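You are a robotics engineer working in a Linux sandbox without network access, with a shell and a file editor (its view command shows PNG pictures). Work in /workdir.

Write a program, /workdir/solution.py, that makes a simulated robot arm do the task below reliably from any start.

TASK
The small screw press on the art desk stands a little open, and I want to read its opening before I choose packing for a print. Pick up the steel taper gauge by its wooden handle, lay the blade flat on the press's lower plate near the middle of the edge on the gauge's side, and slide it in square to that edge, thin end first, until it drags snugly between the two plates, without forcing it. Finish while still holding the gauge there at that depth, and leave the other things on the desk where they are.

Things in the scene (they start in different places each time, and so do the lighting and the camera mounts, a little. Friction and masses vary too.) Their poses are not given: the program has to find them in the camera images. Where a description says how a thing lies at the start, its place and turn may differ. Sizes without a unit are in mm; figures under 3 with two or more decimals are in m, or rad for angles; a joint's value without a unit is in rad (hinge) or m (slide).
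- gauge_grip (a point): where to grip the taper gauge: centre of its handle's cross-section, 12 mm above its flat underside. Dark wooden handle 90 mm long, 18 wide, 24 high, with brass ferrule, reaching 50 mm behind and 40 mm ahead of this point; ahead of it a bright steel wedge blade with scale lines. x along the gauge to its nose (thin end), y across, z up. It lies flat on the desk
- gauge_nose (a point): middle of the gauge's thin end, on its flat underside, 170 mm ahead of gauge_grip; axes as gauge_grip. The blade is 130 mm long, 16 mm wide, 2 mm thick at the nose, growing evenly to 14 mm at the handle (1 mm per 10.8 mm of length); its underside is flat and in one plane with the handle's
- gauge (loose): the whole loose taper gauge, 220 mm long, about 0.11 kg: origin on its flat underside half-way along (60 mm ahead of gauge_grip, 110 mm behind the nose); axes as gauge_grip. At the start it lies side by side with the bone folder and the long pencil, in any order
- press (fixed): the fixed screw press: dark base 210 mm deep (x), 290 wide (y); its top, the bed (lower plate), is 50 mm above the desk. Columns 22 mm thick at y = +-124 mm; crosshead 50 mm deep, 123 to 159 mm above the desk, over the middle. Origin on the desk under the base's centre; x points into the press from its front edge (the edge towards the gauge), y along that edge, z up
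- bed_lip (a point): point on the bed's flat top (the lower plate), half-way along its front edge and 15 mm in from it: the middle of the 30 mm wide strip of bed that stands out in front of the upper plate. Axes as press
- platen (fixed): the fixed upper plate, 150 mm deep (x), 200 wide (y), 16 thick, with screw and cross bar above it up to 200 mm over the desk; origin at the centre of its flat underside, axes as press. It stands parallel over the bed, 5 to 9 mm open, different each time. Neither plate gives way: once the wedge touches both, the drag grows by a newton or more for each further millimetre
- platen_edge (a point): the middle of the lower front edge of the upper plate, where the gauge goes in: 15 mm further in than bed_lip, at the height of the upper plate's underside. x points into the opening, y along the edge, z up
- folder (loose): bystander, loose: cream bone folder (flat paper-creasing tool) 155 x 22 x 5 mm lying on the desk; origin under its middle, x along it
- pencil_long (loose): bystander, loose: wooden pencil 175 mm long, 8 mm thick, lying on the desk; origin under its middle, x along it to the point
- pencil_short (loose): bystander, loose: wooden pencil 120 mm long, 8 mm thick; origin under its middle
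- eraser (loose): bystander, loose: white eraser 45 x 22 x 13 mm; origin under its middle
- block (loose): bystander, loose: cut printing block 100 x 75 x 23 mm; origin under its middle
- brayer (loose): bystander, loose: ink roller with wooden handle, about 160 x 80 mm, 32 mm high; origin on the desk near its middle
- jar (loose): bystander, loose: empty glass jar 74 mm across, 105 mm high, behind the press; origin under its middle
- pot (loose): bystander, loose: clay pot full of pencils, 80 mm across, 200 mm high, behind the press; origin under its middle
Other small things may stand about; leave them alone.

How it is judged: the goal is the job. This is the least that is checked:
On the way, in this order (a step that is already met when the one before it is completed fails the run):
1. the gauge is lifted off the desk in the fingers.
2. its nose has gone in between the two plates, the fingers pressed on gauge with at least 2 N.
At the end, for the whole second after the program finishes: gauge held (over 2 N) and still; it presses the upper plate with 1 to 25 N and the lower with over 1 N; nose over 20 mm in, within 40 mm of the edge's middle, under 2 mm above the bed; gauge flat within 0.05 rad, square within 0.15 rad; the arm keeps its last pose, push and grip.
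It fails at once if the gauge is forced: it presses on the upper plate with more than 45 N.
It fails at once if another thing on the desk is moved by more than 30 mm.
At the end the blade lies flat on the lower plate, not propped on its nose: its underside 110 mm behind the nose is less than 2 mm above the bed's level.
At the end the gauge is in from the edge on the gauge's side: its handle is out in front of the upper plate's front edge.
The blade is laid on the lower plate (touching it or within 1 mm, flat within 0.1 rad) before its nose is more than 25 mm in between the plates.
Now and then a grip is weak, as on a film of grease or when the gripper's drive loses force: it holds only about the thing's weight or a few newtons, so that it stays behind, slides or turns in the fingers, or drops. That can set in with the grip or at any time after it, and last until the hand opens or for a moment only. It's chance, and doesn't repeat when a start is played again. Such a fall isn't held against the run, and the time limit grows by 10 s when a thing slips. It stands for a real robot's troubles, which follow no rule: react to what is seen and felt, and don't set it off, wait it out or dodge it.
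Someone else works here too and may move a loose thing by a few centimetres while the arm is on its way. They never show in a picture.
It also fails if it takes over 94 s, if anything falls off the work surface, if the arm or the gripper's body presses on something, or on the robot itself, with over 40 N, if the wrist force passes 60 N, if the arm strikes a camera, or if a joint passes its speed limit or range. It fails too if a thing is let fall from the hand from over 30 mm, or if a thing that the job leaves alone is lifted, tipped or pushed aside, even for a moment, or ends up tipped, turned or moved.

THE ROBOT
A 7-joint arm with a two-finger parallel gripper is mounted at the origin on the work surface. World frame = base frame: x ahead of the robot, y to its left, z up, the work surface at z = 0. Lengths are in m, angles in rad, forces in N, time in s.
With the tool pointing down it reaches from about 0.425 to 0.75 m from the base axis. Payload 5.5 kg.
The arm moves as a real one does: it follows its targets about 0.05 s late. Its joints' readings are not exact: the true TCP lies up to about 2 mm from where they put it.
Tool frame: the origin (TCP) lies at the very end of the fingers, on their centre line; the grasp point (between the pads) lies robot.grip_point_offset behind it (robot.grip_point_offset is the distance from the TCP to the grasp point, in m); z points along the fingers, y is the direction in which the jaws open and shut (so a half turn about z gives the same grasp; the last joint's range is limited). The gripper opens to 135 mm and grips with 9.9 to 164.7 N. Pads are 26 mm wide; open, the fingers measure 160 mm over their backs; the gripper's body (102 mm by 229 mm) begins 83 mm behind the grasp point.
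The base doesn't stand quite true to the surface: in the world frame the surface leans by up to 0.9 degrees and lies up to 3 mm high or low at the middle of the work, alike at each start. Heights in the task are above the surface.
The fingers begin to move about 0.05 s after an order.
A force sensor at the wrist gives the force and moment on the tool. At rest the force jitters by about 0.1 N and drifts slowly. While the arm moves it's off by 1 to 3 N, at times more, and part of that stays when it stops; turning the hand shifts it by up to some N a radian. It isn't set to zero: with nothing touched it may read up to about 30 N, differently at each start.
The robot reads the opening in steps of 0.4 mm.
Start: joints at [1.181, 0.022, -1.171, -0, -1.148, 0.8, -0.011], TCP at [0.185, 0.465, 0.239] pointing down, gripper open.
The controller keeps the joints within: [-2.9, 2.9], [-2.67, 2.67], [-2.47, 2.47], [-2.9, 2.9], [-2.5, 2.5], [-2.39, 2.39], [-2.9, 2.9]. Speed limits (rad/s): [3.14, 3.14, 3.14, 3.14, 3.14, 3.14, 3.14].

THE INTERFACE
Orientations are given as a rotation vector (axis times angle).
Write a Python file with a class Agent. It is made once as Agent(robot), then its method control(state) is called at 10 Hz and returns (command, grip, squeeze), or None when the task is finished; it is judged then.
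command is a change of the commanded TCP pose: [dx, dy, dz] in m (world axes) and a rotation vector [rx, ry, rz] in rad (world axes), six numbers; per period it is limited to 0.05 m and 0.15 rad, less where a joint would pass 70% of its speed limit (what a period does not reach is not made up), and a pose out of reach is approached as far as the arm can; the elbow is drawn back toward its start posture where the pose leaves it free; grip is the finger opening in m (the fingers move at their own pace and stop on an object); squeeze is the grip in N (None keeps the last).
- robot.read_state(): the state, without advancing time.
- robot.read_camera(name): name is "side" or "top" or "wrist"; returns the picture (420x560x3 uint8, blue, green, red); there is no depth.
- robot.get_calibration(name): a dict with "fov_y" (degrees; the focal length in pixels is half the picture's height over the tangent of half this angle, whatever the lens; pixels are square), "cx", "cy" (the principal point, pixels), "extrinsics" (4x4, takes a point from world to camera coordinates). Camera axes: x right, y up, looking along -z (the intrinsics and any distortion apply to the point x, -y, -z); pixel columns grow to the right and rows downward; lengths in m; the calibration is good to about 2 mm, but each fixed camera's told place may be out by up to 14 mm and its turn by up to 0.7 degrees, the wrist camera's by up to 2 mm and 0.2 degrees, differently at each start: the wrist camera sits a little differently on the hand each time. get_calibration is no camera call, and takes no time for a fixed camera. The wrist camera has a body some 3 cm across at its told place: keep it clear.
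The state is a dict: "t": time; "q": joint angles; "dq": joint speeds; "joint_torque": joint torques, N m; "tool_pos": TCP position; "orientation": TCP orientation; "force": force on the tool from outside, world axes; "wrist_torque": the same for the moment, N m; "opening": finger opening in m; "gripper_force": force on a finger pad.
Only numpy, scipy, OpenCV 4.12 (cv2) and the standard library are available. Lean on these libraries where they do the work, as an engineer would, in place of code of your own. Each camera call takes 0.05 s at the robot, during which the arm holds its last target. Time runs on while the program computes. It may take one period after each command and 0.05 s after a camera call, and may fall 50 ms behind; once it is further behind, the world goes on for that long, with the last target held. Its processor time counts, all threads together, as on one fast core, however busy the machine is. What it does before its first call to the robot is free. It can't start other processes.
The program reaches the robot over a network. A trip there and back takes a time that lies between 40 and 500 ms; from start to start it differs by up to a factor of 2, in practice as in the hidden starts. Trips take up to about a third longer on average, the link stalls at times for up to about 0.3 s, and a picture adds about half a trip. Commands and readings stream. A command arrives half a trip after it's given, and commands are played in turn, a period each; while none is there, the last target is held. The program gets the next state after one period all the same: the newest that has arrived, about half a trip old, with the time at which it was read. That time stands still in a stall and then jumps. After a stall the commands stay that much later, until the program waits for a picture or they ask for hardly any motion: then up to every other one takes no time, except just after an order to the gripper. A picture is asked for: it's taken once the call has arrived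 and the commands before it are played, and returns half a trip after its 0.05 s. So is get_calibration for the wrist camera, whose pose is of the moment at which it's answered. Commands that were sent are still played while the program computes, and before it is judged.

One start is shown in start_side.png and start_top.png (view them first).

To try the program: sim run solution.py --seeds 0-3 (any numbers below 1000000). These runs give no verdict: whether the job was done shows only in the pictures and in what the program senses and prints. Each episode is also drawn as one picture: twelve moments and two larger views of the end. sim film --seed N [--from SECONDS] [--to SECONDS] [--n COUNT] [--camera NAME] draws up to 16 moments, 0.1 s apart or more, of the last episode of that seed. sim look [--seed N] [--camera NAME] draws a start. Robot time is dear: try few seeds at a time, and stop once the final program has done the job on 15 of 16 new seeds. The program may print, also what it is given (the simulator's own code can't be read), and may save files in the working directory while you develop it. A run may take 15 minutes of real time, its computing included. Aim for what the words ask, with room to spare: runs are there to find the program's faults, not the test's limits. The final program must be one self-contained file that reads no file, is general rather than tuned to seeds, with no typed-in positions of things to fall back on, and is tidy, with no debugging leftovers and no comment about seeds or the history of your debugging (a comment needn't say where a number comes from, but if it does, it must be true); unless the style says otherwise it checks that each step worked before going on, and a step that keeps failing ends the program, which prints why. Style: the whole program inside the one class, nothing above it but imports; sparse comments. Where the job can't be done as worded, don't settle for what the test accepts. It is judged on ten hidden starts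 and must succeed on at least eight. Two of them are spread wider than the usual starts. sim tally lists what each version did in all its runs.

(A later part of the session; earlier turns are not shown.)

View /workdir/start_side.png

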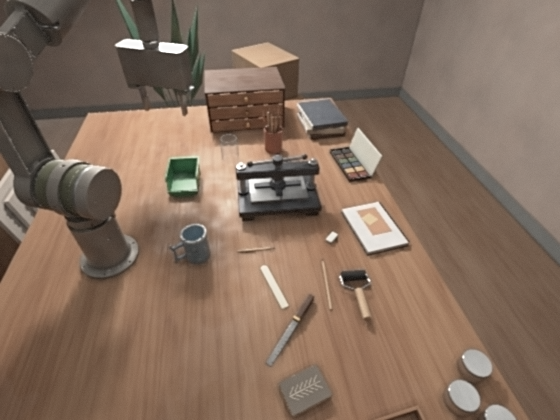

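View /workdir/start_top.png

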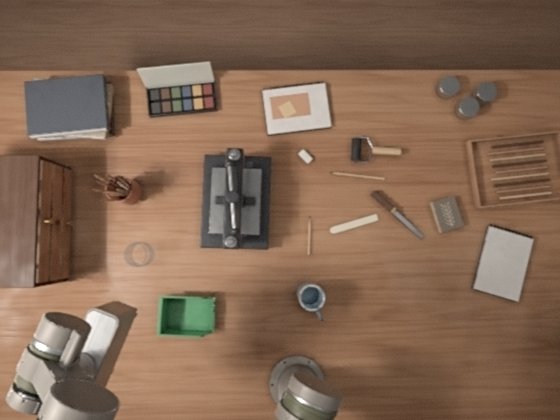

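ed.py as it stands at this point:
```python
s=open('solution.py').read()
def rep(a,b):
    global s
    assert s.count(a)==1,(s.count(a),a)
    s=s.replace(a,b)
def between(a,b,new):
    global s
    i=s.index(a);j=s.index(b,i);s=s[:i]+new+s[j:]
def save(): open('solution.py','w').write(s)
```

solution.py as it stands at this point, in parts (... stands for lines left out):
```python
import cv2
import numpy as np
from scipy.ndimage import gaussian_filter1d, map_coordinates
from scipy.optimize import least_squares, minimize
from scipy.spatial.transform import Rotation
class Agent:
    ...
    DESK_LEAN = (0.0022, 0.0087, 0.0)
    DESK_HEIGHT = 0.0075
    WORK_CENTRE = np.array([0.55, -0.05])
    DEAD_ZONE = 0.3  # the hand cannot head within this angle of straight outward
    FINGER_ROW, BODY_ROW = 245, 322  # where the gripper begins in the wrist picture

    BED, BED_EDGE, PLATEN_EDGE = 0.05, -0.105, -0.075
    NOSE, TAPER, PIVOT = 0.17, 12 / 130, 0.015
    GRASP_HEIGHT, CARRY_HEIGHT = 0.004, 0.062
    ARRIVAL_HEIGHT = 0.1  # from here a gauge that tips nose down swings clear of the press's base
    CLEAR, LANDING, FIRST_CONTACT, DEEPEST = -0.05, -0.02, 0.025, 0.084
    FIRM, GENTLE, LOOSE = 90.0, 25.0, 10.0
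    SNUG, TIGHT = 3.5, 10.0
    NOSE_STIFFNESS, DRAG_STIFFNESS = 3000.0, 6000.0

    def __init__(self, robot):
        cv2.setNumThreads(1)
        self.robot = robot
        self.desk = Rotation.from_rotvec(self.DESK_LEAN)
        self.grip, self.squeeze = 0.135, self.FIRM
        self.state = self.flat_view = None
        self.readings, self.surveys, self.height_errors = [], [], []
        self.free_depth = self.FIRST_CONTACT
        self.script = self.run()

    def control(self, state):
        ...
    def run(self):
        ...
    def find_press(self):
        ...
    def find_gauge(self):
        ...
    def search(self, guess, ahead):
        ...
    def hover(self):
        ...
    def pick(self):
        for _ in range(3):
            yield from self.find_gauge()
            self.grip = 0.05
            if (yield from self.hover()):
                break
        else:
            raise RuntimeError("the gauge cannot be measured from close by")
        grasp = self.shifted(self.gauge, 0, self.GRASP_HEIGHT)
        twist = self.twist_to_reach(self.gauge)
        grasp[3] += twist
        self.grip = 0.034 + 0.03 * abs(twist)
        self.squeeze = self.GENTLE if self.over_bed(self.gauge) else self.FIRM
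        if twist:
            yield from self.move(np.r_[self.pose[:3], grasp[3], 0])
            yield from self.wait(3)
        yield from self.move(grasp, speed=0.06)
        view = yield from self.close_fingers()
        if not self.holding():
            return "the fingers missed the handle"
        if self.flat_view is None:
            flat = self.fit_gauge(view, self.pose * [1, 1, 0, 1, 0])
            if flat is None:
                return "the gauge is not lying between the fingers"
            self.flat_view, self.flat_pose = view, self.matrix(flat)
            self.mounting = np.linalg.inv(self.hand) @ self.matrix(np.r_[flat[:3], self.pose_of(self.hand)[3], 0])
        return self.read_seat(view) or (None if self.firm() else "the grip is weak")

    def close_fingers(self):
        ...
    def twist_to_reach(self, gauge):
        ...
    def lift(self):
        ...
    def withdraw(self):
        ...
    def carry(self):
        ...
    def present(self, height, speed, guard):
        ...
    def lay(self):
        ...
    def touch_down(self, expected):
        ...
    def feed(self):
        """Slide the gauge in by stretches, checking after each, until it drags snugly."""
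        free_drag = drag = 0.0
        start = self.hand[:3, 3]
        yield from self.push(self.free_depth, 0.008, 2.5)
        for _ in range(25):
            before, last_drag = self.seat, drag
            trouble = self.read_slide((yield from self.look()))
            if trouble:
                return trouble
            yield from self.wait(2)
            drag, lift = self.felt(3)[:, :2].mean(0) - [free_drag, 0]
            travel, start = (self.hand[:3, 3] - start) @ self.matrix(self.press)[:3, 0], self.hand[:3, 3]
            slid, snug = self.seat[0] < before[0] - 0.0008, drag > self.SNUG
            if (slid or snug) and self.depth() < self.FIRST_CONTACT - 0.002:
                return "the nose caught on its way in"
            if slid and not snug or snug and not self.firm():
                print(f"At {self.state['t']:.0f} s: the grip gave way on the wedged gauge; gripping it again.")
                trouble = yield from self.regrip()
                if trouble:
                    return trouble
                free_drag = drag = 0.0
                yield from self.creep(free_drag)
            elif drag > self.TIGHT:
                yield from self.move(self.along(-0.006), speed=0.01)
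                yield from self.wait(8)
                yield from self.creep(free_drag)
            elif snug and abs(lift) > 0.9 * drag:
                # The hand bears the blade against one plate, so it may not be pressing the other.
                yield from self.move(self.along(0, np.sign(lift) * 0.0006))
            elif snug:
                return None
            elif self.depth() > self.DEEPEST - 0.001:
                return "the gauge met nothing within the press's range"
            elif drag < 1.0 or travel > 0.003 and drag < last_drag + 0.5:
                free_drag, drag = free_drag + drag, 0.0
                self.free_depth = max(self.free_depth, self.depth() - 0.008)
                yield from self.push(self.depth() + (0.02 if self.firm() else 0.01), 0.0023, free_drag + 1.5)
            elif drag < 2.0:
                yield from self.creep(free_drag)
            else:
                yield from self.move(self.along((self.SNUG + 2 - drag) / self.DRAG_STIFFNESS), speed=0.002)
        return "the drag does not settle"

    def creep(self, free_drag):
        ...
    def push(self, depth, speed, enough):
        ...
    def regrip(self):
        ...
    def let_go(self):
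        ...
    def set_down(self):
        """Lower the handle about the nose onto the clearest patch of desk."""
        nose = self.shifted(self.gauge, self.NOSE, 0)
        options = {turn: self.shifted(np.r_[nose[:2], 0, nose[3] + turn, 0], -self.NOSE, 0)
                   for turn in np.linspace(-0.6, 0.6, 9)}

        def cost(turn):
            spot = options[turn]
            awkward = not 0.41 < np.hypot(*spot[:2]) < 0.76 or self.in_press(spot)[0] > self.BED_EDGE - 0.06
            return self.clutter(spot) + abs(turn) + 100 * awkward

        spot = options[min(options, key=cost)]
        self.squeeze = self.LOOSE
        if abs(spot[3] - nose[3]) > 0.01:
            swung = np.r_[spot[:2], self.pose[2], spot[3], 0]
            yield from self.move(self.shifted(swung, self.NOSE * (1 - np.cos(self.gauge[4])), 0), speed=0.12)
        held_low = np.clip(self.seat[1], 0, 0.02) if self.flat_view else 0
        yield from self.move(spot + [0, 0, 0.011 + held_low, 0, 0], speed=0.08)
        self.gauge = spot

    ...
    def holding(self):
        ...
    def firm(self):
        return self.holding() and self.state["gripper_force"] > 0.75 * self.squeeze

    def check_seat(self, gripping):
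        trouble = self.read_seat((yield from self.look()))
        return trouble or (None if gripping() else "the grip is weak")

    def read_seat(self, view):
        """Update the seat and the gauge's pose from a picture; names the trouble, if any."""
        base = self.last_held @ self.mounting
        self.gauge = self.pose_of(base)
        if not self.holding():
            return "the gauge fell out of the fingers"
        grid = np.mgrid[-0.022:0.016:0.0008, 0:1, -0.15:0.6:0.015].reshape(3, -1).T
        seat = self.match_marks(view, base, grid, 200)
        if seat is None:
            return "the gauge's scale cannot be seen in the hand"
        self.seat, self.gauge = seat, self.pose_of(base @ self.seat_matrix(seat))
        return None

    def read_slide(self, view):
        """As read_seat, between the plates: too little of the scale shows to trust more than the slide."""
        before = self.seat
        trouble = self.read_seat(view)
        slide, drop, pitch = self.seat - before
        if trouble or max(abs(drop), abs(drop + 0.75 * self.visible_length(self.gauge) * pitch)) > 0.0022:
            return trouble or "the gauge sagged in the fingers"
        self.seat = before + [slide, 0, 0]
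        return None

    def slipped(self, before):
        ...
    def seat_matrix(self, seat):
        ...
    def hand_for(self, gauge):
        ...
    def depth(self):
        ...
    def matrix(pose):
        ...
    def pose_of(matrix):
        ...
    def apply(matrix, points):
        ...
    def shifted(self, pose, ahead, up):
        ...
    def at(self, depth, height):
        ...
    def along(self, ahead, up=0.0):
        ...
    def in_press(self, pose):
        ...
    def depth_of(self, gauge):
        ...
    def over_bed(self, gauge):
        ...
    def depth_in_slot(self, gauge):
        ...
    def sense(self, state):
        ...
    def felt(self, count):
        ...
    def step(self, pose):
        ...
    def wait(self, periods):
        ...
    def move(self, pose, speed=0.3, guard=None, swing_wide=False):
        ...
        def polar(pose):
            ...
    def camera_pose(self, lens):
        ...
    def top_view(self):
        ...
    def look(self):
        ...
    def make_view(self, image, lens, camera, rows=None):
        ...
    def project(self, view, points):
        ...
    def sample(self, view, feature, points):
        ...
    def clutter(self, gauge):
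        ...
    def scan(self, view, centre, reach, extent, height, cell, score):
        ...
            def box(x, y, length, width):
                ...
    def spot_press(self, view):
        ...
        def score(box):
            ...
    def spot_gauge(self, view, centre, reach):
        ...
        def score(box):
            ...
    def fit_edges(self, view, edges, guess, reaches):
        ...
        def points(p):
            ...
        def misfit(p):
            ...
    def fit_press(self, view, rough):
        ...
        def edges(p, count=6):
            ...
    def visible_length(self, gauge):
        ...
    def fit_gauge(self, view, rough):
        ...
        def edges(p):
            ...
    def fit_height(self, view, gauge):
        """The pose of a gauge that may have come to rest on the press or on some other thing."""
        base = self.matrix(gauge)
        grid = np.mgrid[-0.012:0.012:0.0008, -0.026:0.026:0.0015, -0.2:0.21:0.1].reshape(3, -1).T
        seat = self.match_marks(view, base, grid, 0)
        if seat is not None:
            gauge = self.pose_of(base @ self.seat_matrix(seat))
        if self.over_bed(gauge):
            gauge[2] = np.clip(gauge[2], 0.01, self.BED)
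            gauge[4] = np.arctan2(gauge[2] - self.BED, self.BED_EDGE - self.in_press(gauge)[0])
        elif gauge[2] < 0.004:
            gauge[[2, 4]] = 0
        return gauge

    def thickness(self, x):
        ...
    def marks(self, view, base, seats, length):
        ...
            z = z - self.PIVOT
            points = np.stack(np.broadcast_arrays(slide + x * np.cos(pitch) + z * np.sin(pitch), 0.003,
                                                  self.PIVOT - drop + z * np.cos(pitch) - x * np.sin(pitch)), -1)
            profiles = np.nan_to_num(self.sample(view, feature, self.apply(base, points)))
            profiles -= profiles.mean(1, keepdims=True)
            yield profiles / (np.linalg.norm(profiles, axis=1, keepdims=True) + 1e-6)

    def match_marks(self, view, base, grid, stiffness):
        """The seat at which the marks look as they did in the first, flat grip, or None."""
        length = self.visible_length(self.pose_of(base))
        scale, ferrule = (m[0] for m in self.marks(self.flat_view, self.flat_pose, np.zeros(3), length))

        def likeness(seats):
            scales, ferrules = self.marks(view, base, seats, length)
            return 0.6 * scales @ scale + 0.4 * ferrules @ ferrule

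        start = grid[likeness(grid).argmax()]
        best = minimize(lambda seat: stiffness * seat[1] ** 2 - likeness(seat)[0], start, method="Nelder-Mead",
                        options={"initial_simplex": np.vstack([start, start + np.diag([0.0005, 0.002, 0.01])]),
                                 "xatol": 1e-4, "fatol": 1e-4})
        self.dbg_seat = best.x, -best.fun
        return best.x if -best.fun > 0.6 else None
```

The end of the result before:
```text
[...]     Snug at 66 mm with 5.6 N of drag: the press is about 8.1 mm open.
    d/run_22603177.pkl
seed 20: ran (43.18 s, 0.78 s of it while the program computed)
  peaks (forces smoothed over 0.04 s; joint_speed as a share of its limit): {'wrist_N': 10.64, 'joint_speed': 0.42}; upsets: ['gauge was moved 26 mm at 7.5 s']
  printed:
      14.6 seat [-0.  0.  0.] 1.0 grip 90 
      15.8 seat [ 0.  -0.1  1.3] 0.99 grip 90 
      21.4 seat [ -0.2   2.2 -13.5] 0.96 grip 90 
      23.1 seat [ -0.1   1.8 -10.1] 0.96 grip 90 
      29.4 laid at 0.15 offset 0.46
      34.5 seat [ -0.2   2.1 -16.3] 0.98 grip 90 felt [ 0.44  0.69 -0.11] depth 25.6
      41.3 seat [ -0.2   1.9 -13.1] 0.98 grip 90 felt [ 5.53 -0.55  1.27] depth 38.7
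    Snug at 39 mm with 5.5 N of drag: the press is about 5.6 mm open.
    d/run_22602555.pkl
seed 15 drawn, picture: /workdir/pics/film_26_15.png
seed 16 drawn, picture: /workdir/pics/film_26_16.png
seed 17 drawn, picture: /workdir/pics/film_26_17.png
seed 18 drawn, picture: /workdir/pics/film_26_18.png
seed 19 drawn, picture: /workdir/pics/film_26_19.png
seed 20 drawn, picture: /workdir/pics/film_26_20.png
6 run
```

```bash
cd /workdir; cat > t12.py <<'E'
import pickle,glob,numpy as np,cv2,sys
from scipy.optimize import minimize
from scipy.ndimage import gaussian_filter1d
from solution import Agent
np.set_printoptions(precision=1,suppress=True,linewidth=200)
a=Agent(None)
def prof(view,base,seat,feat,x,z,der):
    s,d,p=seat;z=z-a.PIVOT
    P=np.stack(np.broadcast_arrays(s+x*np.cos(p)+z*np.sin(p),.003,a.PIVOT-d+z*np.cos(p)-x*np.sin(p)),-1)
    v=np.nan_to_num(a.sample(view,feat,a.apply(base,P)))
    if der: v=np.maximum(gaussian_filter1d(v,1,order=1),0)**2
    v=v-v.mean();return v/(np.linalg.norm(v)+1e-9)
V={'cur':(.02,.046,0,.4,200),'lines':(.02,.046,0,0.,200),'rear':(.026,.036,1,.2,200),'cur3k':(.02,.046,0,.4,3000),'lines3k':(.02,.046,0,0.02,3000),'rear3k':(.026,.036,1,.1,3000)}
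res={k:[] for k in V}
for f in sorted(glob.glob('d/run_225[4-9]*')+glob.glob('d/run_226*')):
    d=pickle.load(open(f,'rb'));a.press=d['press']
    held=[p for p in d['pics'] if .013<p[2]['opening']<.023]
    v0=a.make_view(held[0][0],*held[0][1]);H0=held[0][3];flat=a.fit_gauge(v0,a.pose_of(H0)*[1,1,0,1,0]);F=a.matrix(flat);mt=np.linalg.inv(H0)@F
    for p in held[2:7]:
        if p[2]['t']-held[0][2]['t']>45: continue
        v=a.make_view(p[0],*p[1]);base=p[3]@mt;L=a.visible_length(a.pose_of(base));row=[]
        for k,(f0,f1,der,w,pr) in V.items():
            xb,xf=np.arange(.048,L,.0005),np.arange(f0,f1,.0004)
            r1,r2=prof(v0,F,(0,0,0),'lines',xb,a.thickness(xb),0),prof(v0,F,(0,0,0),'yellow',xf,.024,der)
            c=lambda s:pr*s[1]**2-(1-w)*prof(v,base,s,'lines',xb,a.thickness(xb),0)@r1-w*prof(v,base,s,'yellow',xf,.024,der)@r2
            s=minimize(c,np.zeros(3),method='Nelder-Mead',options=dict(initial_simplex=np.vstack([np.zeros(3),np.diag([5e-4,2e-3,.01])]),xatol=2e-5,fatol=1e-5)).x*1e3
            row.append(s);res[k].append([*s,L])
        print(f[-12:-4],'%.0f %.0f'%(p[2]['t'],L*1e3),*row)
for k in V:
    r=np.array(res[k]);print(k,np.percentile(abs(r[r[:,3]>.13,:3]),80,axis=0),np.percentile(abs(r[r[:,3]<=.13,:3]),80,axis=0))
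E
python3 t12.py | tail -70
```

```text
22543021 48 106 [ 0.1 -0.6  6.1] [ 0.1 -0.7  7.5] [ 0.1 -0.6  6.3] [ 0.  -0.1  0.2] [ 0.  -0.1  0.7] [ 0.  -0.1  0.5]
22543021 53 100 [ 0.   0.3 -8.6] [ -0.    0.5 -13.2] [ -0.    0.6 -12.9] [ 0.   0.  -5.7] [ 0.   0.1 -7.5] [ 0.   0.1 -6.9]
22544449 15 142 [-0.   0.2 -1.6] [-0.   0.6 -4.3] [-0.  -0.2  0.9] [-0.   0.  -0.3] [-0.   0.2 -0.8] [-0.   0.  -0.3]
22544449 17 142 [-0.2  1.  77.9] [-0.3  2.1 71.9] [-0.2  1.3 76.5] [  0.1   1.2 -14.4] [ -0.1   1.5 -22.9] [  0.    2.1 -14.4]
22544449 18 142 [ 0.2 -2.2  3.9] [ -0.3  -1.8 -10.1] [ 1.4 -3.8 37. ] [  0.   -0.2 -12. ] [ -0.5  -0.1 -23.2] [ -0.3   0.  -20. ]
22544449 19 142 [-1.3  0.7 -3.3] [  -2.8   21.6 -212.8] [ 0.9 -5.9 75.4] [-1.2  0.2  0.8] [ -1.8   0.6 -13.6] [-1.3  0.5 -1.3]
22544449 29 142 [-0.5  0.4 -2.9] [-0.5  1.  -6.3] [-0.4  0.2 -1.2] [-0.4  0.1 -0.4] [-0.4  0.3 -1. ] [-0.4  0.2 -0.4]
22559822 36 142 [ -1.1  -1.2 -50.7] [ -1.1  -1.6 -47.8] [ -1.1  -1.6 -48.3] [ -1.2  -0.4 -58. ] [ -1.2  -0.6 -56.5] [ -1.2  -0.6 -56.3]
22559822 45 142 [ -1.3  -1.1 -47. ] [ -1.3  -1.5 -44.5] [ -1.3  -1.8 -42.5] [ -1.3  -0.3 -54.3] [ -1.3  -0.5 -53.1] [ -1.3  -0.7 -52.5]
22559822 46 142 [ -1.3  -1.1 -47. ] [ -1.3  -1.4 -44.7] [ -1.3  -1.8 -42.5] [ -1.3  -0.3 -54.2] [ -1.3  -0.5 -53. ] [ -1.3  -0.7 -52.3]
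22559822 49 142 [ -1.3  -1.2 -47.8] [ -1.3  -1.3 -47. ] [ -1.3  -1.6 -45. ] [ -1.3  -0.3 -54.6] [ -1.3  -0.5 -53.7] [ -1.3  -0.6 -53. ]
22559822 51 142 [ -1.3  -1.4 -46.1] [ -1.3  -1.5 -45.2] [ -1.3  -1.7 -44. ] [ -1.3  -0.4 -54.4] [ -1.3  -0.5 -53.3] [ -1.3  -0.7 -52.6]
22564433 27 142 [-0.6 -0.1  2.4] [-0.6 -0.2  3. ] [-0.6  0.1  1.3] [-0.6 -0.   1.9] [-0.6 -0.1  2. ] [-0.6 -0.   1.8]
22564433 34 142 [-0.6  0.9 -5.6] [-0.6 -0.1  0.5] [-0.6  0.9 -5.8] [-0.6  0.2  0. ] [-0.6 -0.  -0. ] [-0.6  0.2 -0.7]
22564433 36 142 [-0.6  0.6 -3.4] [-0.6 -0.3  2.2] [-0.6  0.6 -3.6] [-0.6  0.1  0.3] [-0.6 -0.1  0.4] [-0.6  0.1 -0.3]
22568679 25 142 [-0.1  0.3 -0.6] [-0.1  0.3 -0.9] [-0.1  0.3 -0.5] [-0.1  0.1  1.1] [-0.1  0.1  0.9] [-0.1  0.1  0.9]
22568679 31 142 [-0.2  0.7 -3.4] [-0.2  0.3 -1.1] [-0.2  1.4 -8.5] [-0.2  0.1  0.8] [-0.2  0.1  0.4] [-0.1  0.4 -0.3]
22568679 33 142 [-0.2  0.7 -3.8] [-0.2  0.4 -1.7] [ -0.2   1.7 -10.1] [-0.2  0.1  0.8] [-0.2  0.1  0.3] [-0.1  0.4 -0.4]
22568679 44 136 [-0.2  0.8 -6.7] [-0.2  0.5 -5. ] [ -0.2   1.8 -14.1] [-0.1  0.1 -0.9] [-0.2  0.1 -1.5] [-0.1  0.3  0.4]
22568679 48 129 [ -2.6   2.4 -15.9] [  2.4   4.  -47.6] [  1.5 -10.5   7.7] [  1.3  -0.6 -67.6] [  2.4   0.2 -20.3] [  2.4   0.1 -19.3]
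22580513 18 142 [ 0.  -0.1  1. ] [ 0.1 -0.2  1.8] [ 0.  -0.1  0.6] [ 0.  -0.   0.3] [ 0.  -0.1  0.5] [ 0.  -0.1  0.3]
22580513 20 142 [ 0.  -0.   0.4] [ 0.  -0.2  1.3] [ 0.   0.1 -0.8] [ 0.  -0.   0.2] [ 0.  -0.1  0.3] [0.  0.  0.1]
22580513 31 136 [ 0.  -0.1 -0.1] [ 0.  -0.1  0.3] [ 0.  -0.1 -0.1] [ 0.  -0.  -0.5] [ 0.  -0.  -0.6] [ 0.  -0.  -0.6]
22580513 44 142 [ 0.3 -1.3 14.3] [ 0.4 -1.9 17.8] [ 0.3 -1.3 14.1] [ 0.3 -0.3  6.5] [ 0.3 -0.6  7.9] [ 0.3 -0.5  7.6]
22580513 48 142 [ 0.5 -1.3 -0.4] [ 0.5 -1.7  2.5] [ 0.5 -1.1 -1.2] [ 0.4 -0.3 -7.7] [ 0.4 -0.5 -6.3] [ 0.4 -0.5 -6.7]
22585242 19 142 [-0.  -0.3  1.6] [-0.  -0.1  0.3] [ 0.  -0.5  3.2] [-0.  -0.1 -0.1] [-0. -0. -0.] [-0.  -0.1  0.3]
22585242 22 142 [ 0.  -0.4  1.9] [ 0.  -0.1  0.7] [ 0.  -0.8  4.2] [-0.  -0.1 -0.6] [ 0.  -0.  -0.5] [-0.  -0.2 -0. ]
22585242 40 142 [-0.6 -1.2 14.8] [-0.6 -1.3 15.7] [-0.6 -1.3 15.4] [-0.7 -0.3  7.4] [-0.7 -0.4  8.3] [-0.7 -0.4  8.4]
22585242 43 142 [ -0.5  -1.4 -16.7] [ -0.5  -1.4 -16.6] [ -0.5  -1.6 -15.3] [ -0.5  -0.4 -24.9] [ -0.5  -0.5 -23.7] [ -0.5  -0.6 -23.4]
22585242 45 142 [ -0.4  -1.7 -14.3] [ -0.4  -1.7 -14.1] [ -0.4  -2.  -12.1] [ -0.5  -0.5 -24.3] [ -0.5  -0.6 -22.9] [ -0.5  -0.7 -22.4]
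22591181 18 142 [-0.1  0.5 -2.8] [-0.1  0.2 -1.3] [-0.1  0.2 -1.5] [-0.   0.1  0.1] [-0.1  0.1 -0.3] [-0.1  0.1 -0.4]
22591181 20 142 [-0.1  0.5 -3.2] [-0.1  0.3 -1.9] [-0.1  0.3 -1.9] [-0.   0.1  0.2] [-0.   0.1  0. ] [-0.   0.1 -0. ]
22591181 31 136 [-0.1  0.8 -7.3] [-0.1  0.6 -6.4] [-0.1  0.5 -5.7] [-0.   0.2 -1.6] [-0.1  0.1 -2.3] [-0.1  0.1 -2.3]
22591181 41 116 [-0.  -0.4  8. ] [-0.  -0.5  7.9] [-0.  -0.5  8.2] [-0.  -0.1  4.2] [-0.  -0.1  3.8] [-0.  -0.1  3.5]
22591181 51 96 [ 0.  -0.7  7.9] [ 0.  -0.3  0.6] [ 0.  -0.5  5.1] [-0.  -0.1  0.5] [-0. -0. -3.] [-0.  -0.  -1.3]
22599022 22 142 [-0.1  0.9 -6.9] [-0.1  0.2 -3.1] [ -0.1   1.7 -13. ] [-0.   0.2 -1.8] [-0.1  0.1 -2.1] [-0.   0.4 -3.4]
22599022 24 142 [-0.1  0.7 -5.6] [-0.1  0.1 -1.9] [ -0.1   1.5 -11.3] [-0.   0.2 -1.3] [-0.   0.  -1.4] [-0.   0.3 -2.6]
22599022 35 136 [-0.   0.  -0.3] [ 0.  -0.5  2.7] [-0.   0.6 -4.7] [-0.   0.   0.1] [-0.  -0.2  0.1] [-0.   0.1 -0.7]
22599022 45 116 [ 0.  -0.1  0. ] [-0.  -0.  -3.1] [-0.1  0.9 -8.6] [-0.  -0.  -0.6] [-0.  -0.  -3.1] [-0.   0.1 -1.9]
22599022 50 109 [-0.1 -0.1 -3.4] [-0.1 -0.  -8. ] [ -0.1   1.  -13. ] [-0.1 -0.  -3.9] [-0.1 -0.  -8.1] [-0.1  0.1 -5.5]
22599382 18 142 [ 0.   0.4 -2. ] [ 0.  -0.   0.4] [ 0.   0.4 -2.6] [0.  0.1 0.1] [ 0.  -0.   0.1] [ 0.   0.1 -0.3]
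22599382 20 142 [ 0.   0.3 -1.6] [ 0.  -0.2  0.8] [ 0.   0.3 -2.3] [0.  0.1 0.1] [ 0. -0.  0.] [ 0.   0.1 -0.4]
22599382 31 136 [ 0.1 -0.2  1.5] [ 0.1 -0.6  3.4] [ 0.1 -0.1  0.3] [ 0.1 -0.1 -0.1] [ 0.  -0.2  0. ] [ 0.  -0.1 -0.3]
22599382 41 116 [ 0.  -0.  -0.7] [ 0.   0.1 -2.7] [ 0.   0.2 -3.6] [ 0.   0.  -0.7] [ 0.   0.  -2.1] [ 0.   0.  -1.9]
22599382 50 98 [ 0.1 -0.5  8.2] [ 0.1 -0.7 10.4] [ 0.1 -0.5  6.1] [ 0.  -0.1  2.2] [ 0.  -0.1  2.1] [ 0.  -0.1  0.9]
22599841 16 142 [ 0.4  1.7 -6.6] [ 0.4  1.8 -7.5] [ 0.4  1.5 -5.2] [0.5 0.4 3.5] [0.5 0.5 2.3] [0.5 0.5 2.5]
22599841 20 142 [ 0.3  1.4 -4.1] [ 0.3  1.5 -4.5] [ 0.4  1.1 -1.5] [0.4 0.3 5.1] [0.4 0.3 4.4] [0.4 0.4 4.3]
22599841 22 142 [ 0.4  1.  -0.9] [ 0.4  1.  -1.1] [0.4 0.8 0.5] [0.4 0.2 5.2] [0.4 0.3 4.8] [0.4 0.3 4.8]
22599841 34 136 [0.4 0.3 5.1] [0.4 0.3 5.3] [ 0.4 -0.   7.8] [0.4 0.1 7.3] [0.4 0.1 7.1] [0.4 0.  7.4]
22599841 44 116 [0.4 0.1 5.3] [0.5 0.  6.3] [ 0.5 -0.4  9.3] [0.5 0.  6.1] [0.5 0.  6.5] [ 0.5 -0.   6.2]
22601641 21 142 [ -0.1   1.5 -11.8] [-0.1  1.2 -9.8] [ -0.1   1.3 -10.6] [-0.1  0.4 -2.3] [-0.1  0.3 -3.1] [-0.1  0.4 -3.4]
22601641 22 142 [ -0.1   1.5 -11.4] [-0.1  1.1 -9.5] [ -0.1   1.5 -12. ] [-0.1  0.3 -2.2] [-0.1  0.3 -3. ] [-0.1  0.5 -3.4]
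22601641 33 136 [-0.   0.1  1.8] [ 0.  -0.4  4.6] [-0.   0.1  0.8] [-0.   0.   2.1] [-0.  -0.1  2.1] [-0.  -0.   1.8]
22601641 43 117 [ 0.  -0.5  7.5] [ 0.  -0.7  8. ] [ 0.  -0.5  6.3] [ 0.  -0.1  3.1] [-0.  -0.1  2.1] [-0.  -0.1  2.1]
22601641 50 116 [-1.2  0.2  4.9] [-1.2 -0.1  4.7] [-1.2  0.5  1. ] [-1.2  0.   6.7] [-1.2 -0.   4.3] [-1.2  0.1  4.6]
22602555 21 142 [ -0.2   2.2 -13.9] [-0.2  0.8 -5.4] [ -0.2   2.4 -15.6] [-0.1  0.5 -0.3] [-0.1  0.2 -1.1] [-0.1  0.6 -2.5]
22602555 23 142 [ -0.1   1.8 -10.3] [-0.1  0.5 -3. ] [ -0.2   2.3 -14.8] [-0.   0.4  0.2] [-0.1  0.2 -0.3] [-0.1  0.5 -1.5]
22602555 34 137 [ -0.2   2.1 -16.6] [ -0.1   1.1 -10.2] [ -0.2   2.5 -20.6] [-0.1  0.4 -2. ] [-0.1  0.2 -3.4] [-0.1  0.6 -4.4]
22602555 41 124 [ -0.2   1.8 -12.9] [ -0.2   1.5 -13.4] [ -0.2   3.  -23.9] [-0.1  0.3  1.5] [-0.1  0.2 -1.4] [-0.1  0.5 -1. ]
22603177 23 142 [-0.   0.8 -7.9] [-0.   0.5 -6.5] [-0.   0.9 -8.7] [ 0.   0.2 -3.1] [-0.   0.2 -3.7] [-0.   0.3 -3.9]
22603177 25 142 [-0.   0.8 -8.1] [-0.   0.4 -6. ] [-0.   1.  -9.6] [ 0.   0.2 -3.3] [-0.   0.1 -3.8] [-0.   0.3 -4.2]
22603177 36 136 [ -0.    0.9 -10.2] [-0.   0.5 -8.3] [ -0.1   1.1 -12.1] [ 0.   0.2 -4.1] [-0.   0.1 -5.2] [-0.   0.3 -5.3]
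22603177 46 116 [ 0.  -0.   1.5] [ 0.  -0.1  1.2] [ 0.   0.2 -0.7] [ 0.  -0.   1.3] [ 0.  -0.   0.3] [0.  0.  0.6]
22603177 56 96 [0.  0.  1.6] [0.  0.  0.9] [ 0.   0.2 -2.3] [0.  0.  1.7] [0.  0.  1.4] [0.  0.  0.4]
cur [ 0.5  1.3 13. ] [0.1 0.5 8.5]
lines [ 0.5  1.4 10.2] [ 0.2  0.7 10.7]
rear [ 0.5  1.7 15.1] [0.2 0.8 9. ]
cur3k [0.5 0.3 7. ] [0.1 0.1 5.1]
lines3k [0.5 0.4 7.6] [0.1 0.1 5.6]
rear3k [0.5 0.5 7.1] [0.1 0.1 5.1]
```

```bash
cd /workdir; python3 - <<'E'
from ed import *
rep("        self.state = self.flat_view = None\n","        self.state = self.flat_view = None\n        self.seat = np.zeros(3)\n")
rep('''        return self.read_seat(view) or (None if self.firm() else "the grip is weak")
''','''        lay_flat = self.gauge[2] == 0 and self.gauge[4] == 0
        trouble = self.read_seat(view, (self.hand @ self.mounting)[2, 3] if lay_flat else None)
        return trouble or (None if self.firm() else "the grip is weak")
''')
rep("self.read_seat((yield from self.look()))","self.read_seat((yield from self.look()), self.seat[1])")
rep("def read_seat(self, view):","def read_seat(self, view, likely_drop):")
rep("trouble = self.read_seat(view)\n","trouble = self.read_seat(view, before[1])\n")
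rep("self.match_marks(view, base, grid, 200)","self.match_marks(view, base, grid, likely_drop)")
rep("self.match_marks(view, base, grid, 0)","self.match_marks(view, base, grid, None)")
rep("        elif gauge[2] < 0.004:\n            gauge[[2, 4]] = 0\n","        elif gauge[2] < 0.004 and abs(gauge[4]) < 0.03:\n            gauge[[2, 4]] = 0\n        else:\n            gauge[2] = max(gauge[2], 0.001)\n")
rep("def match_marks(self, view, base, grid, stiffness):","def match_marks(self, view, base, grid, likely_drop):")
i=s.index("        start = grid[likeness(grid).argmax()]") if False else None
import ed
ed.s=ed.s[:ed.s.index("        start = grid[likeness(grid).argmax()]")]+'''        def refine(start, drop, weight):
            simplex = np.vstack([start, start + np.diag([0.0005, 0.002, 0.01])])
            return minimize(lambda seat: weight * (seat[1] - drop) ** 2 - likeness(seat)[0], start, method="Nelder-Mead",
                            options={"initial_simplex": simplex, "xatol": 5e-5, "fatol": 1e-4}).x

        seat = refine(grid[likeness(grid).argmax()], 0, 30)
        # Drop and pitch look much alike from above, so a small change is put down to pitch alone.
        if likely_drop is not None and abs(seat[1] - likely_drop) < 0.004:
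            seat = refine(seat, likely_drop, 1e5)
        self.dbg_seat = seat, likeness(seat)[0]
        return seat if likeness(seat)[0] > 0.6 else None
'''
rep("SNUG, TIGHT = 3.5, 10.0","SNUG, TIGHT = 3.5, 9.0")
rep("3000.0, 6000.0","3000.0, 7000.0")
rep("elif drag > self.TIGHT:","elif drag - 0.2 * lift > self.TIGHT:")
rep("0.0023, free_drag + 1.5","0.002, free_drag + 1.5")
rep("(self.SNUG + 2 - drag)","(self.SNUG + 1.5 - drag)")
rep("        held_low = np.clip(self.seat[1], 0, 0.02) if self.flat_view else 0\n        yield from self.move(spot + [0, 0, 0.011 + held_low, 0, 0], speed=0.08)","        yield from self.move(spot + [0, 0, 0.011 + np.clip(self.seat[1], 0, 0.02), 0, 0], speed=0.08)")
save()
E
cat solution.py wrap.txt > dev.py; sim run dev.py --seeds 21-26 | grep -v " fit "
```

```text
seed 21: ran (54.05 s, 0.97 s of it while the program computed)
  peaks (forces smoothed over 0.04 s; joint_speed as a share of its limit): {'wrist_N': 10.78, 'joint_speed': 0.43}
  printed:
      14.9 seat [-0. -0.  0.] 1.0 grip 90 
      16.2 seat [-0.  -0.   0.4] 1.0 grip 90 
      21.9 seat [0.  0.  2.5] 0.97 grip 90 
      23.8 seat [0.  0.  1.9] 0.97 grip 90 
      30.5 laid at -0.44 offset 0.57
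      35.4 seat [ 0.   0.  -3.3] 0.97 grip 90 felt [ 0.58  1.69 -0.12] depth 25.6
      46.5 seat [0.  0.  2.8] 0.98 grip 90 felt [ 1.03  2.89 -0.14] depth 45.6
      52.1 seat [-0.   0.   7.9] 0.98 grip 90 felt [7.72 0.69 1.91] depth 54.8
    Snug at 55 mm with 7.7 N of drag: the press is about 7.1 mm open.
    d/run_22614093.pkl
seed 22: stopped at 94.01 s: out of time (94.01 s, 2.08 s of it while the program computed)
  peaks (forces smoothed over 0.04 s; joint_speed as a share of its limit): {'wrist_N': 21.98, 'joint_speed': 0.41}
  printed:
      14.2 seat [-0.  0. -0.] 1.0 grip 90 
      15.5 seat [-0.  -0.   0.7] 1.0 grip 90 
      20.3 seat [-0.  -0.   0.9] 1.0 grip 90 
      22.2 seat [-0.   0.   0.8] 1.0 grip 90 
      28.6 laid at 0.01 offset 0.57
      33.8 seat [-0.   0.   0.8] 0.99 grip 90 felt [ 0.32  0.39 -0.01] depth 25.6
      44.9 seat [-0.  -0.   2.3] 0.99 grip 90 felt [-0.47  0.09 -0.08] depth 45.6
      56.2 seat [-0.  -0.   6.2] 0.99 grip 90 felt [ 0.26 -1.36  0.26] depth 65.6
      60.7 seat [-0.1 -0.  -3.5] 0.99 grip 90 felt [5.73 6.43 1.33] depth 72.4
      61.9 seat [-0.1 -0.  -2.1] 0.99 grip 90 felt [5.71 6.46 1.33] depth 72.4
      63.1 seat [-0.1 -0.  -2.8] 0.99 grip 90 felt [5.64 6.24 1.33] depth 72.4
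      64.3 seat [-0.   0.  -5.2] 0.99 grip 90 felt [5.63 6.37 1.33] depth 72.4
      65.5 seat [-0.1 -0.  -2.9] 0.99 grip 90 felt [5.65 6.46 1.33] depth 72.4
      66.8 seat [-0.  -0.  -4.8] 0.99 grip 90 felt [5.65 6.3  1.33] depth 72.4
      67.9 seat [-0.1 -0.  -3. ] 0.99 grip 90 felt [5.71 6.21 1.33] depth 72.4
      69.2 seat [-0.1 -0.  -4.1] 0.99 grip 90 felt [5.58 6.45 1.33] depth 72.4
      70.4 seat [-0.  0. -1.] 0.99 grip 90 felt [2.68 5.58 0.59] depth 72.4
      71.7 seat [ -0.   -0.  -10.9] 0.99 grip 90 felt [6.49 7.11 1.51] depth 72.8
      72.9 seat [ 0.   0.  -5.7] 0.99 grip 90 felt [  3.62 -17.54   1.26] depth 72.8
      74.3 seat [ 0.   0.  -4.1] 0.99 grip 90 felt [  3.69 -17.44   1.26] depth 73.1
      75.6 seat [ 0.   0.  -4.7] 0.99 grip 90 felt [  3.75 -17.32   1.26] depth 73.3
      76.8 seat [-0.   0.  -1.7] 0.99 grip 90 felt [  9.3  -17.03   2.64] depth 73.5
      84.5 seat [-0.   0.  -8.8] 0.99 grip 90 felt [ 4.81 16.28  0.71] depth 72.2
      85.7 seat [-0.  -0.  -6.7] 0.99 grip 90 felt [ 4.93 16.27  0.7 ] depth 72.2
      86.7 seat [-0.   0.  -8.3] 0.99 grip 90 felt [ 4.87 16.4   0.7 ] depth 72.2
      87.9 seat [-0. -0. -8.] 0.99 grip 90 felt [ 4.92 16.34  0.7 ] depth 72.2
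      89.1 seat [-0.  -0.  -9.4] 0.99 grip 90 felt [ 4.78 16.42  0.71] depth 72.2
      90.3 seat [-0.  -0.  -7.4] 0.99 grip 90 felt [ 4.88 16.29  0.7 ] depth 72.2
      91.5 seat [-0.  -0.  -9.6] 0.99 grip 90 felt [ 4.9  16.41  0.7 ] depth 72.2
      92.8 seat [-0.   0.  -7.4] 0.99 grip 90 felt [ 4.77 16.43  0.7 ] depth 72.2
    At 93 s: the drag does not settle; taking the gauge afresh.
seed 23: ran (48.31 s, 0.89 s of it while the program computed)
  peaks (forces smoothed over 0.04 s; joint_speed as a share of its limit): {'wrist_N': 13.93, 'joint_speed': 0.41}; upsets: ['gauge was moved 27 mm at 7.6 s']
  printed:
      15.4 seat [-0. -0.  0.] 1.0 grip 90 
      16.8 seat [-0.  -0.   0.3] 1.0 grip 90 
      22.3 seat [0.  0.  1.9] 0.99 grip 90 
      24.3 seat [0.  0.  1.5] 0.99 grip 90 
      30.5 laid at -0.43 offset 0.53
      35.6 seat [ 0.  0. -1.] 0.99 grip 90 felt [ 0.02  1.37 -0.11] depth 25.6
      46.4 seat [-0.   0.   2.6] 0.99 grip 90 felt [5.45 3.55 1.24] depth 44.4
    Snug at 44 mm with 5.4 N of drag: the press is about 6.1 mm open.
    d/run_22613552.pkl
seed 24: stopped at 94.01 s: out of time (94.01 s, 1.96 s of it while the program computed)
  peaks (forces smoothed over 0.04 s; joint_speed as a share of its limit): {'wrist_N': 34.0, 'joint_speed': 0.25}; upsets: ['gauge was moved 35 mm at 7.5 s']
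  printed:
      13.9 seat [-0.  0. -0.] 1.0 grip 90 
      15.5 seat [-0.   0.   0.8] 1.0 grip 90 
      19.4 seat [-0.1 -0.  -0.4] 0.99 grip 90 
      21.6 seat [-0.1 -0.  -1. ] 0.99 grip 90 
      27.7 laid at 0.45 offset 0.49
      33.1 seat [-0.1 -0.  -2.1] 0.99 grip 90 felt [ 0.33  0.77 -0.  ] depth 25.6
      44.5 seat [-0.1 -0.  -2. ] 0.99 grip 90 felt [-0.08  0.06 -0.  ] depth 45.8
      56.1 seat [-0.1 -0.   1.8] 0.98 grip 90 felt [ 0.22  0.33 -0.  ] depth 65.8
      60.0 seat [-0.2 -0.  17.5] 0.98 grip 90 felt [ 6.93 -6.8   2.  ] depth 71.2
      61.4 seat [ -0.4   4.  -35.1] 0.98 grip 90 felt [ 7.11 -6.8   2.  ] depth 71.1
    At 61 s: the gauge sagged in the fingers; taking the gauge afresh.
      65.8 seat [  4.8 -11.6  -6.1] 0.96 grip 0 felt [0.21 1.16 0.  ] depth 71.3
      69.2 seat [-1.6  0.6 10.2] 0.98 grip 25 felt [0.76 3.64 0.24] depth 72.9
      73.5 seat [-1.1 -8.2 46.6] 0.99 grip 90 felt [-0.42  0.52  0.02] depth -20.0
      74.8 seat [-1.1 -8.2 46.2] 0.99 grip 90 felt [0.33 0.67 0.12] depth -20.0
    At 75 s: the gauge slipped far in the fingers; taking the gauge afresh.
      77.0 seat [-1.1 -8.2 46.9] 0.99 grip 90 felt [0.1  0.35 0.1 ] depth -49.7
      82.8 seat [  1.7  -5.1 -26.1] 0.97 grip 0 felt [-0.43  1.8   0.  ] depth -53.8
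      85.8 seat [-0.3 -1.   9.7] 0.98 grip 90 felt [-0.42  8.34 -0.14] depth -51.6
      87.3 seat [-0.3 -1.   9.5] 0.98 grip 90 felt [ 0.32 -0.27  0.05] depth -50.0
      89.5 seat [-0.3 -1.   8.5] 0.98 grip 90 felt [-0.24  0.08  0.02] depth -20.0
      91.7 seat [-0.3 -0.9  8.2] 0.98 grip 90 felt [0.15 0.63 0.03] depth -20.0
seed 25: stopped at 94.01 s: out of time (94.01 s, 1.59 s of it while the program computed)
  peaks (forces smoothed over 0.04 s; joint_speed as a share of its limit): {'wrist_N': 36.67, 'joint_speed': 0.43}
  printed:
      15.4 seat [0.  0.  0.1] 1.0 grip 90 
      16.6 seat [0.  0.  0.1] 1.0 grip 90 
      22.8 seat [ 0.1 -0.   1.3] 0.99 grip 90 
      24.7 seat [ 0.1 -0.   0.9] 0.99 grip 90 
      31.1 laid at -0.37 offset 0.53
      36.0 seat [ 0.1 -0.  -2.9] 0.99 grip 90 felt [ 0.34  1.03 -0.11] depth 25.6
      47.2 seat [ 0.1 -0.  -2.3] 0.99 grip 90 felt [-0.04 -0.1  -0.03] depth 45.8
      58.6 seat [ 0.  -0.   0.6] 0.99 grip 90 felt [ 0.38  4.73 -0.22] depth 66.0
      65.0 seat [-0.  -0.   1.6] 0.98 grip 90 felt [ 1.8   9.88 -0.11] depth 76.7
      67.1 seat [-0.1 -0.   3.3] 0.99 grip 90 felt [ 5.07 11.42  0.71] depth 77.7
      68.2 seat [-0.1 -0.   1.9] 0.98 grip 90 felt [ 5.1  11.41  0.71] depth 77.7
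      69.2 seat [-0.  -0.  12.8] 0.98 grip 90 felt [  1.18 -33.08   0.87] depth 77.7
      71.3 seat [-0. -0. 12.] 0.98 grip 90 felt [  6.94 -32.86   2.22] depth 78.7
      81.1 seat [-0.1 -0.  14.6] 0.99 grip 90 felt [ 11.32 -14.14   3.07] depth 79.7
      88.0 seat [-0.  -0.  -1.8] 0.99 grip 90 felt [ 5.85 16.49  0.48] depth 77.6
      89.1 seat [-0.  -0.  -2.3] 0.99 grip 90 felt [ 5.9  16.67  0.49] depth 77.7
      90.2 seat [-0. -0. -2.] 0.99 grip 90 felt [ 5.89 16.65  0.49] depth 77.7
      91.2 seat [-0.  -0.  -2.8] 0.99 grip 90 felt [ 5.98 16.64  0.49] depth 77.7
      92.4 seat [-0.  -0.  -1.1] 0.99 grip 90 felt [ 5.86 16.7   0.49] depth 77.7
      93.5 seat [-0.  -0.  -1.2] 0.99 grip 90 felt [ 5.88 16.61  0.49] depth 77.7
seed 26: ran (51.6 s, 1.02 s of it while the program computed)
  peaks (forces smoothed over 0.04 s; joint_speed as a share of its limit): {'wrist_N': 12.9, 'joint_speed': 0.35}
  printed:
      11.1 seat [-0. -0.  0.] 1.0 grip 90 
      12.3 seat [ 0.  -0.   1.9] 0.98 grip 90 
      14.9 seat [ 0.  -0.   1.7] 0.98 grip 90 
      16.8 seat [-0.  -0.   1.4] 1.0 grip 90 
      23.1 laid at -0.07 offset 0.44
      28.1 seat [-0.  -0.  -0.3] 0.99 grip 90 felt [ 0.05  0.78 -0.06] depth 25.6
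      39.2 seat [-0.  -0.   0.2] 0.99 grip 90 felt [ 0.29  1.45 -0.12] depth 45.6
      49.7 seat [-0.1 -0.   1.5] 0.99 grip 90 felt [6.34 3.74 1.43] depth 64.4
    Snug at 64 mm with 6.3 N of drag: the press is about 7.9 mm open.
    d/run_22618080.pkl
seed 21 drawn, picture: /workdir/pics/film_32_21.png
seed 22 drawn, picture: /workdir/pics/film_32_22.png
seed 23 drawn, picture: /workdir/pics/film_32_23.png
seed 24 drawn, picture: /workdir/pics/film_32_24.png
seed 25 drawn, picture: /workdir/pics/film_32_25.png
seed 26 drawn, picture: /workdir/pics/film_32_26.png
6 run
```

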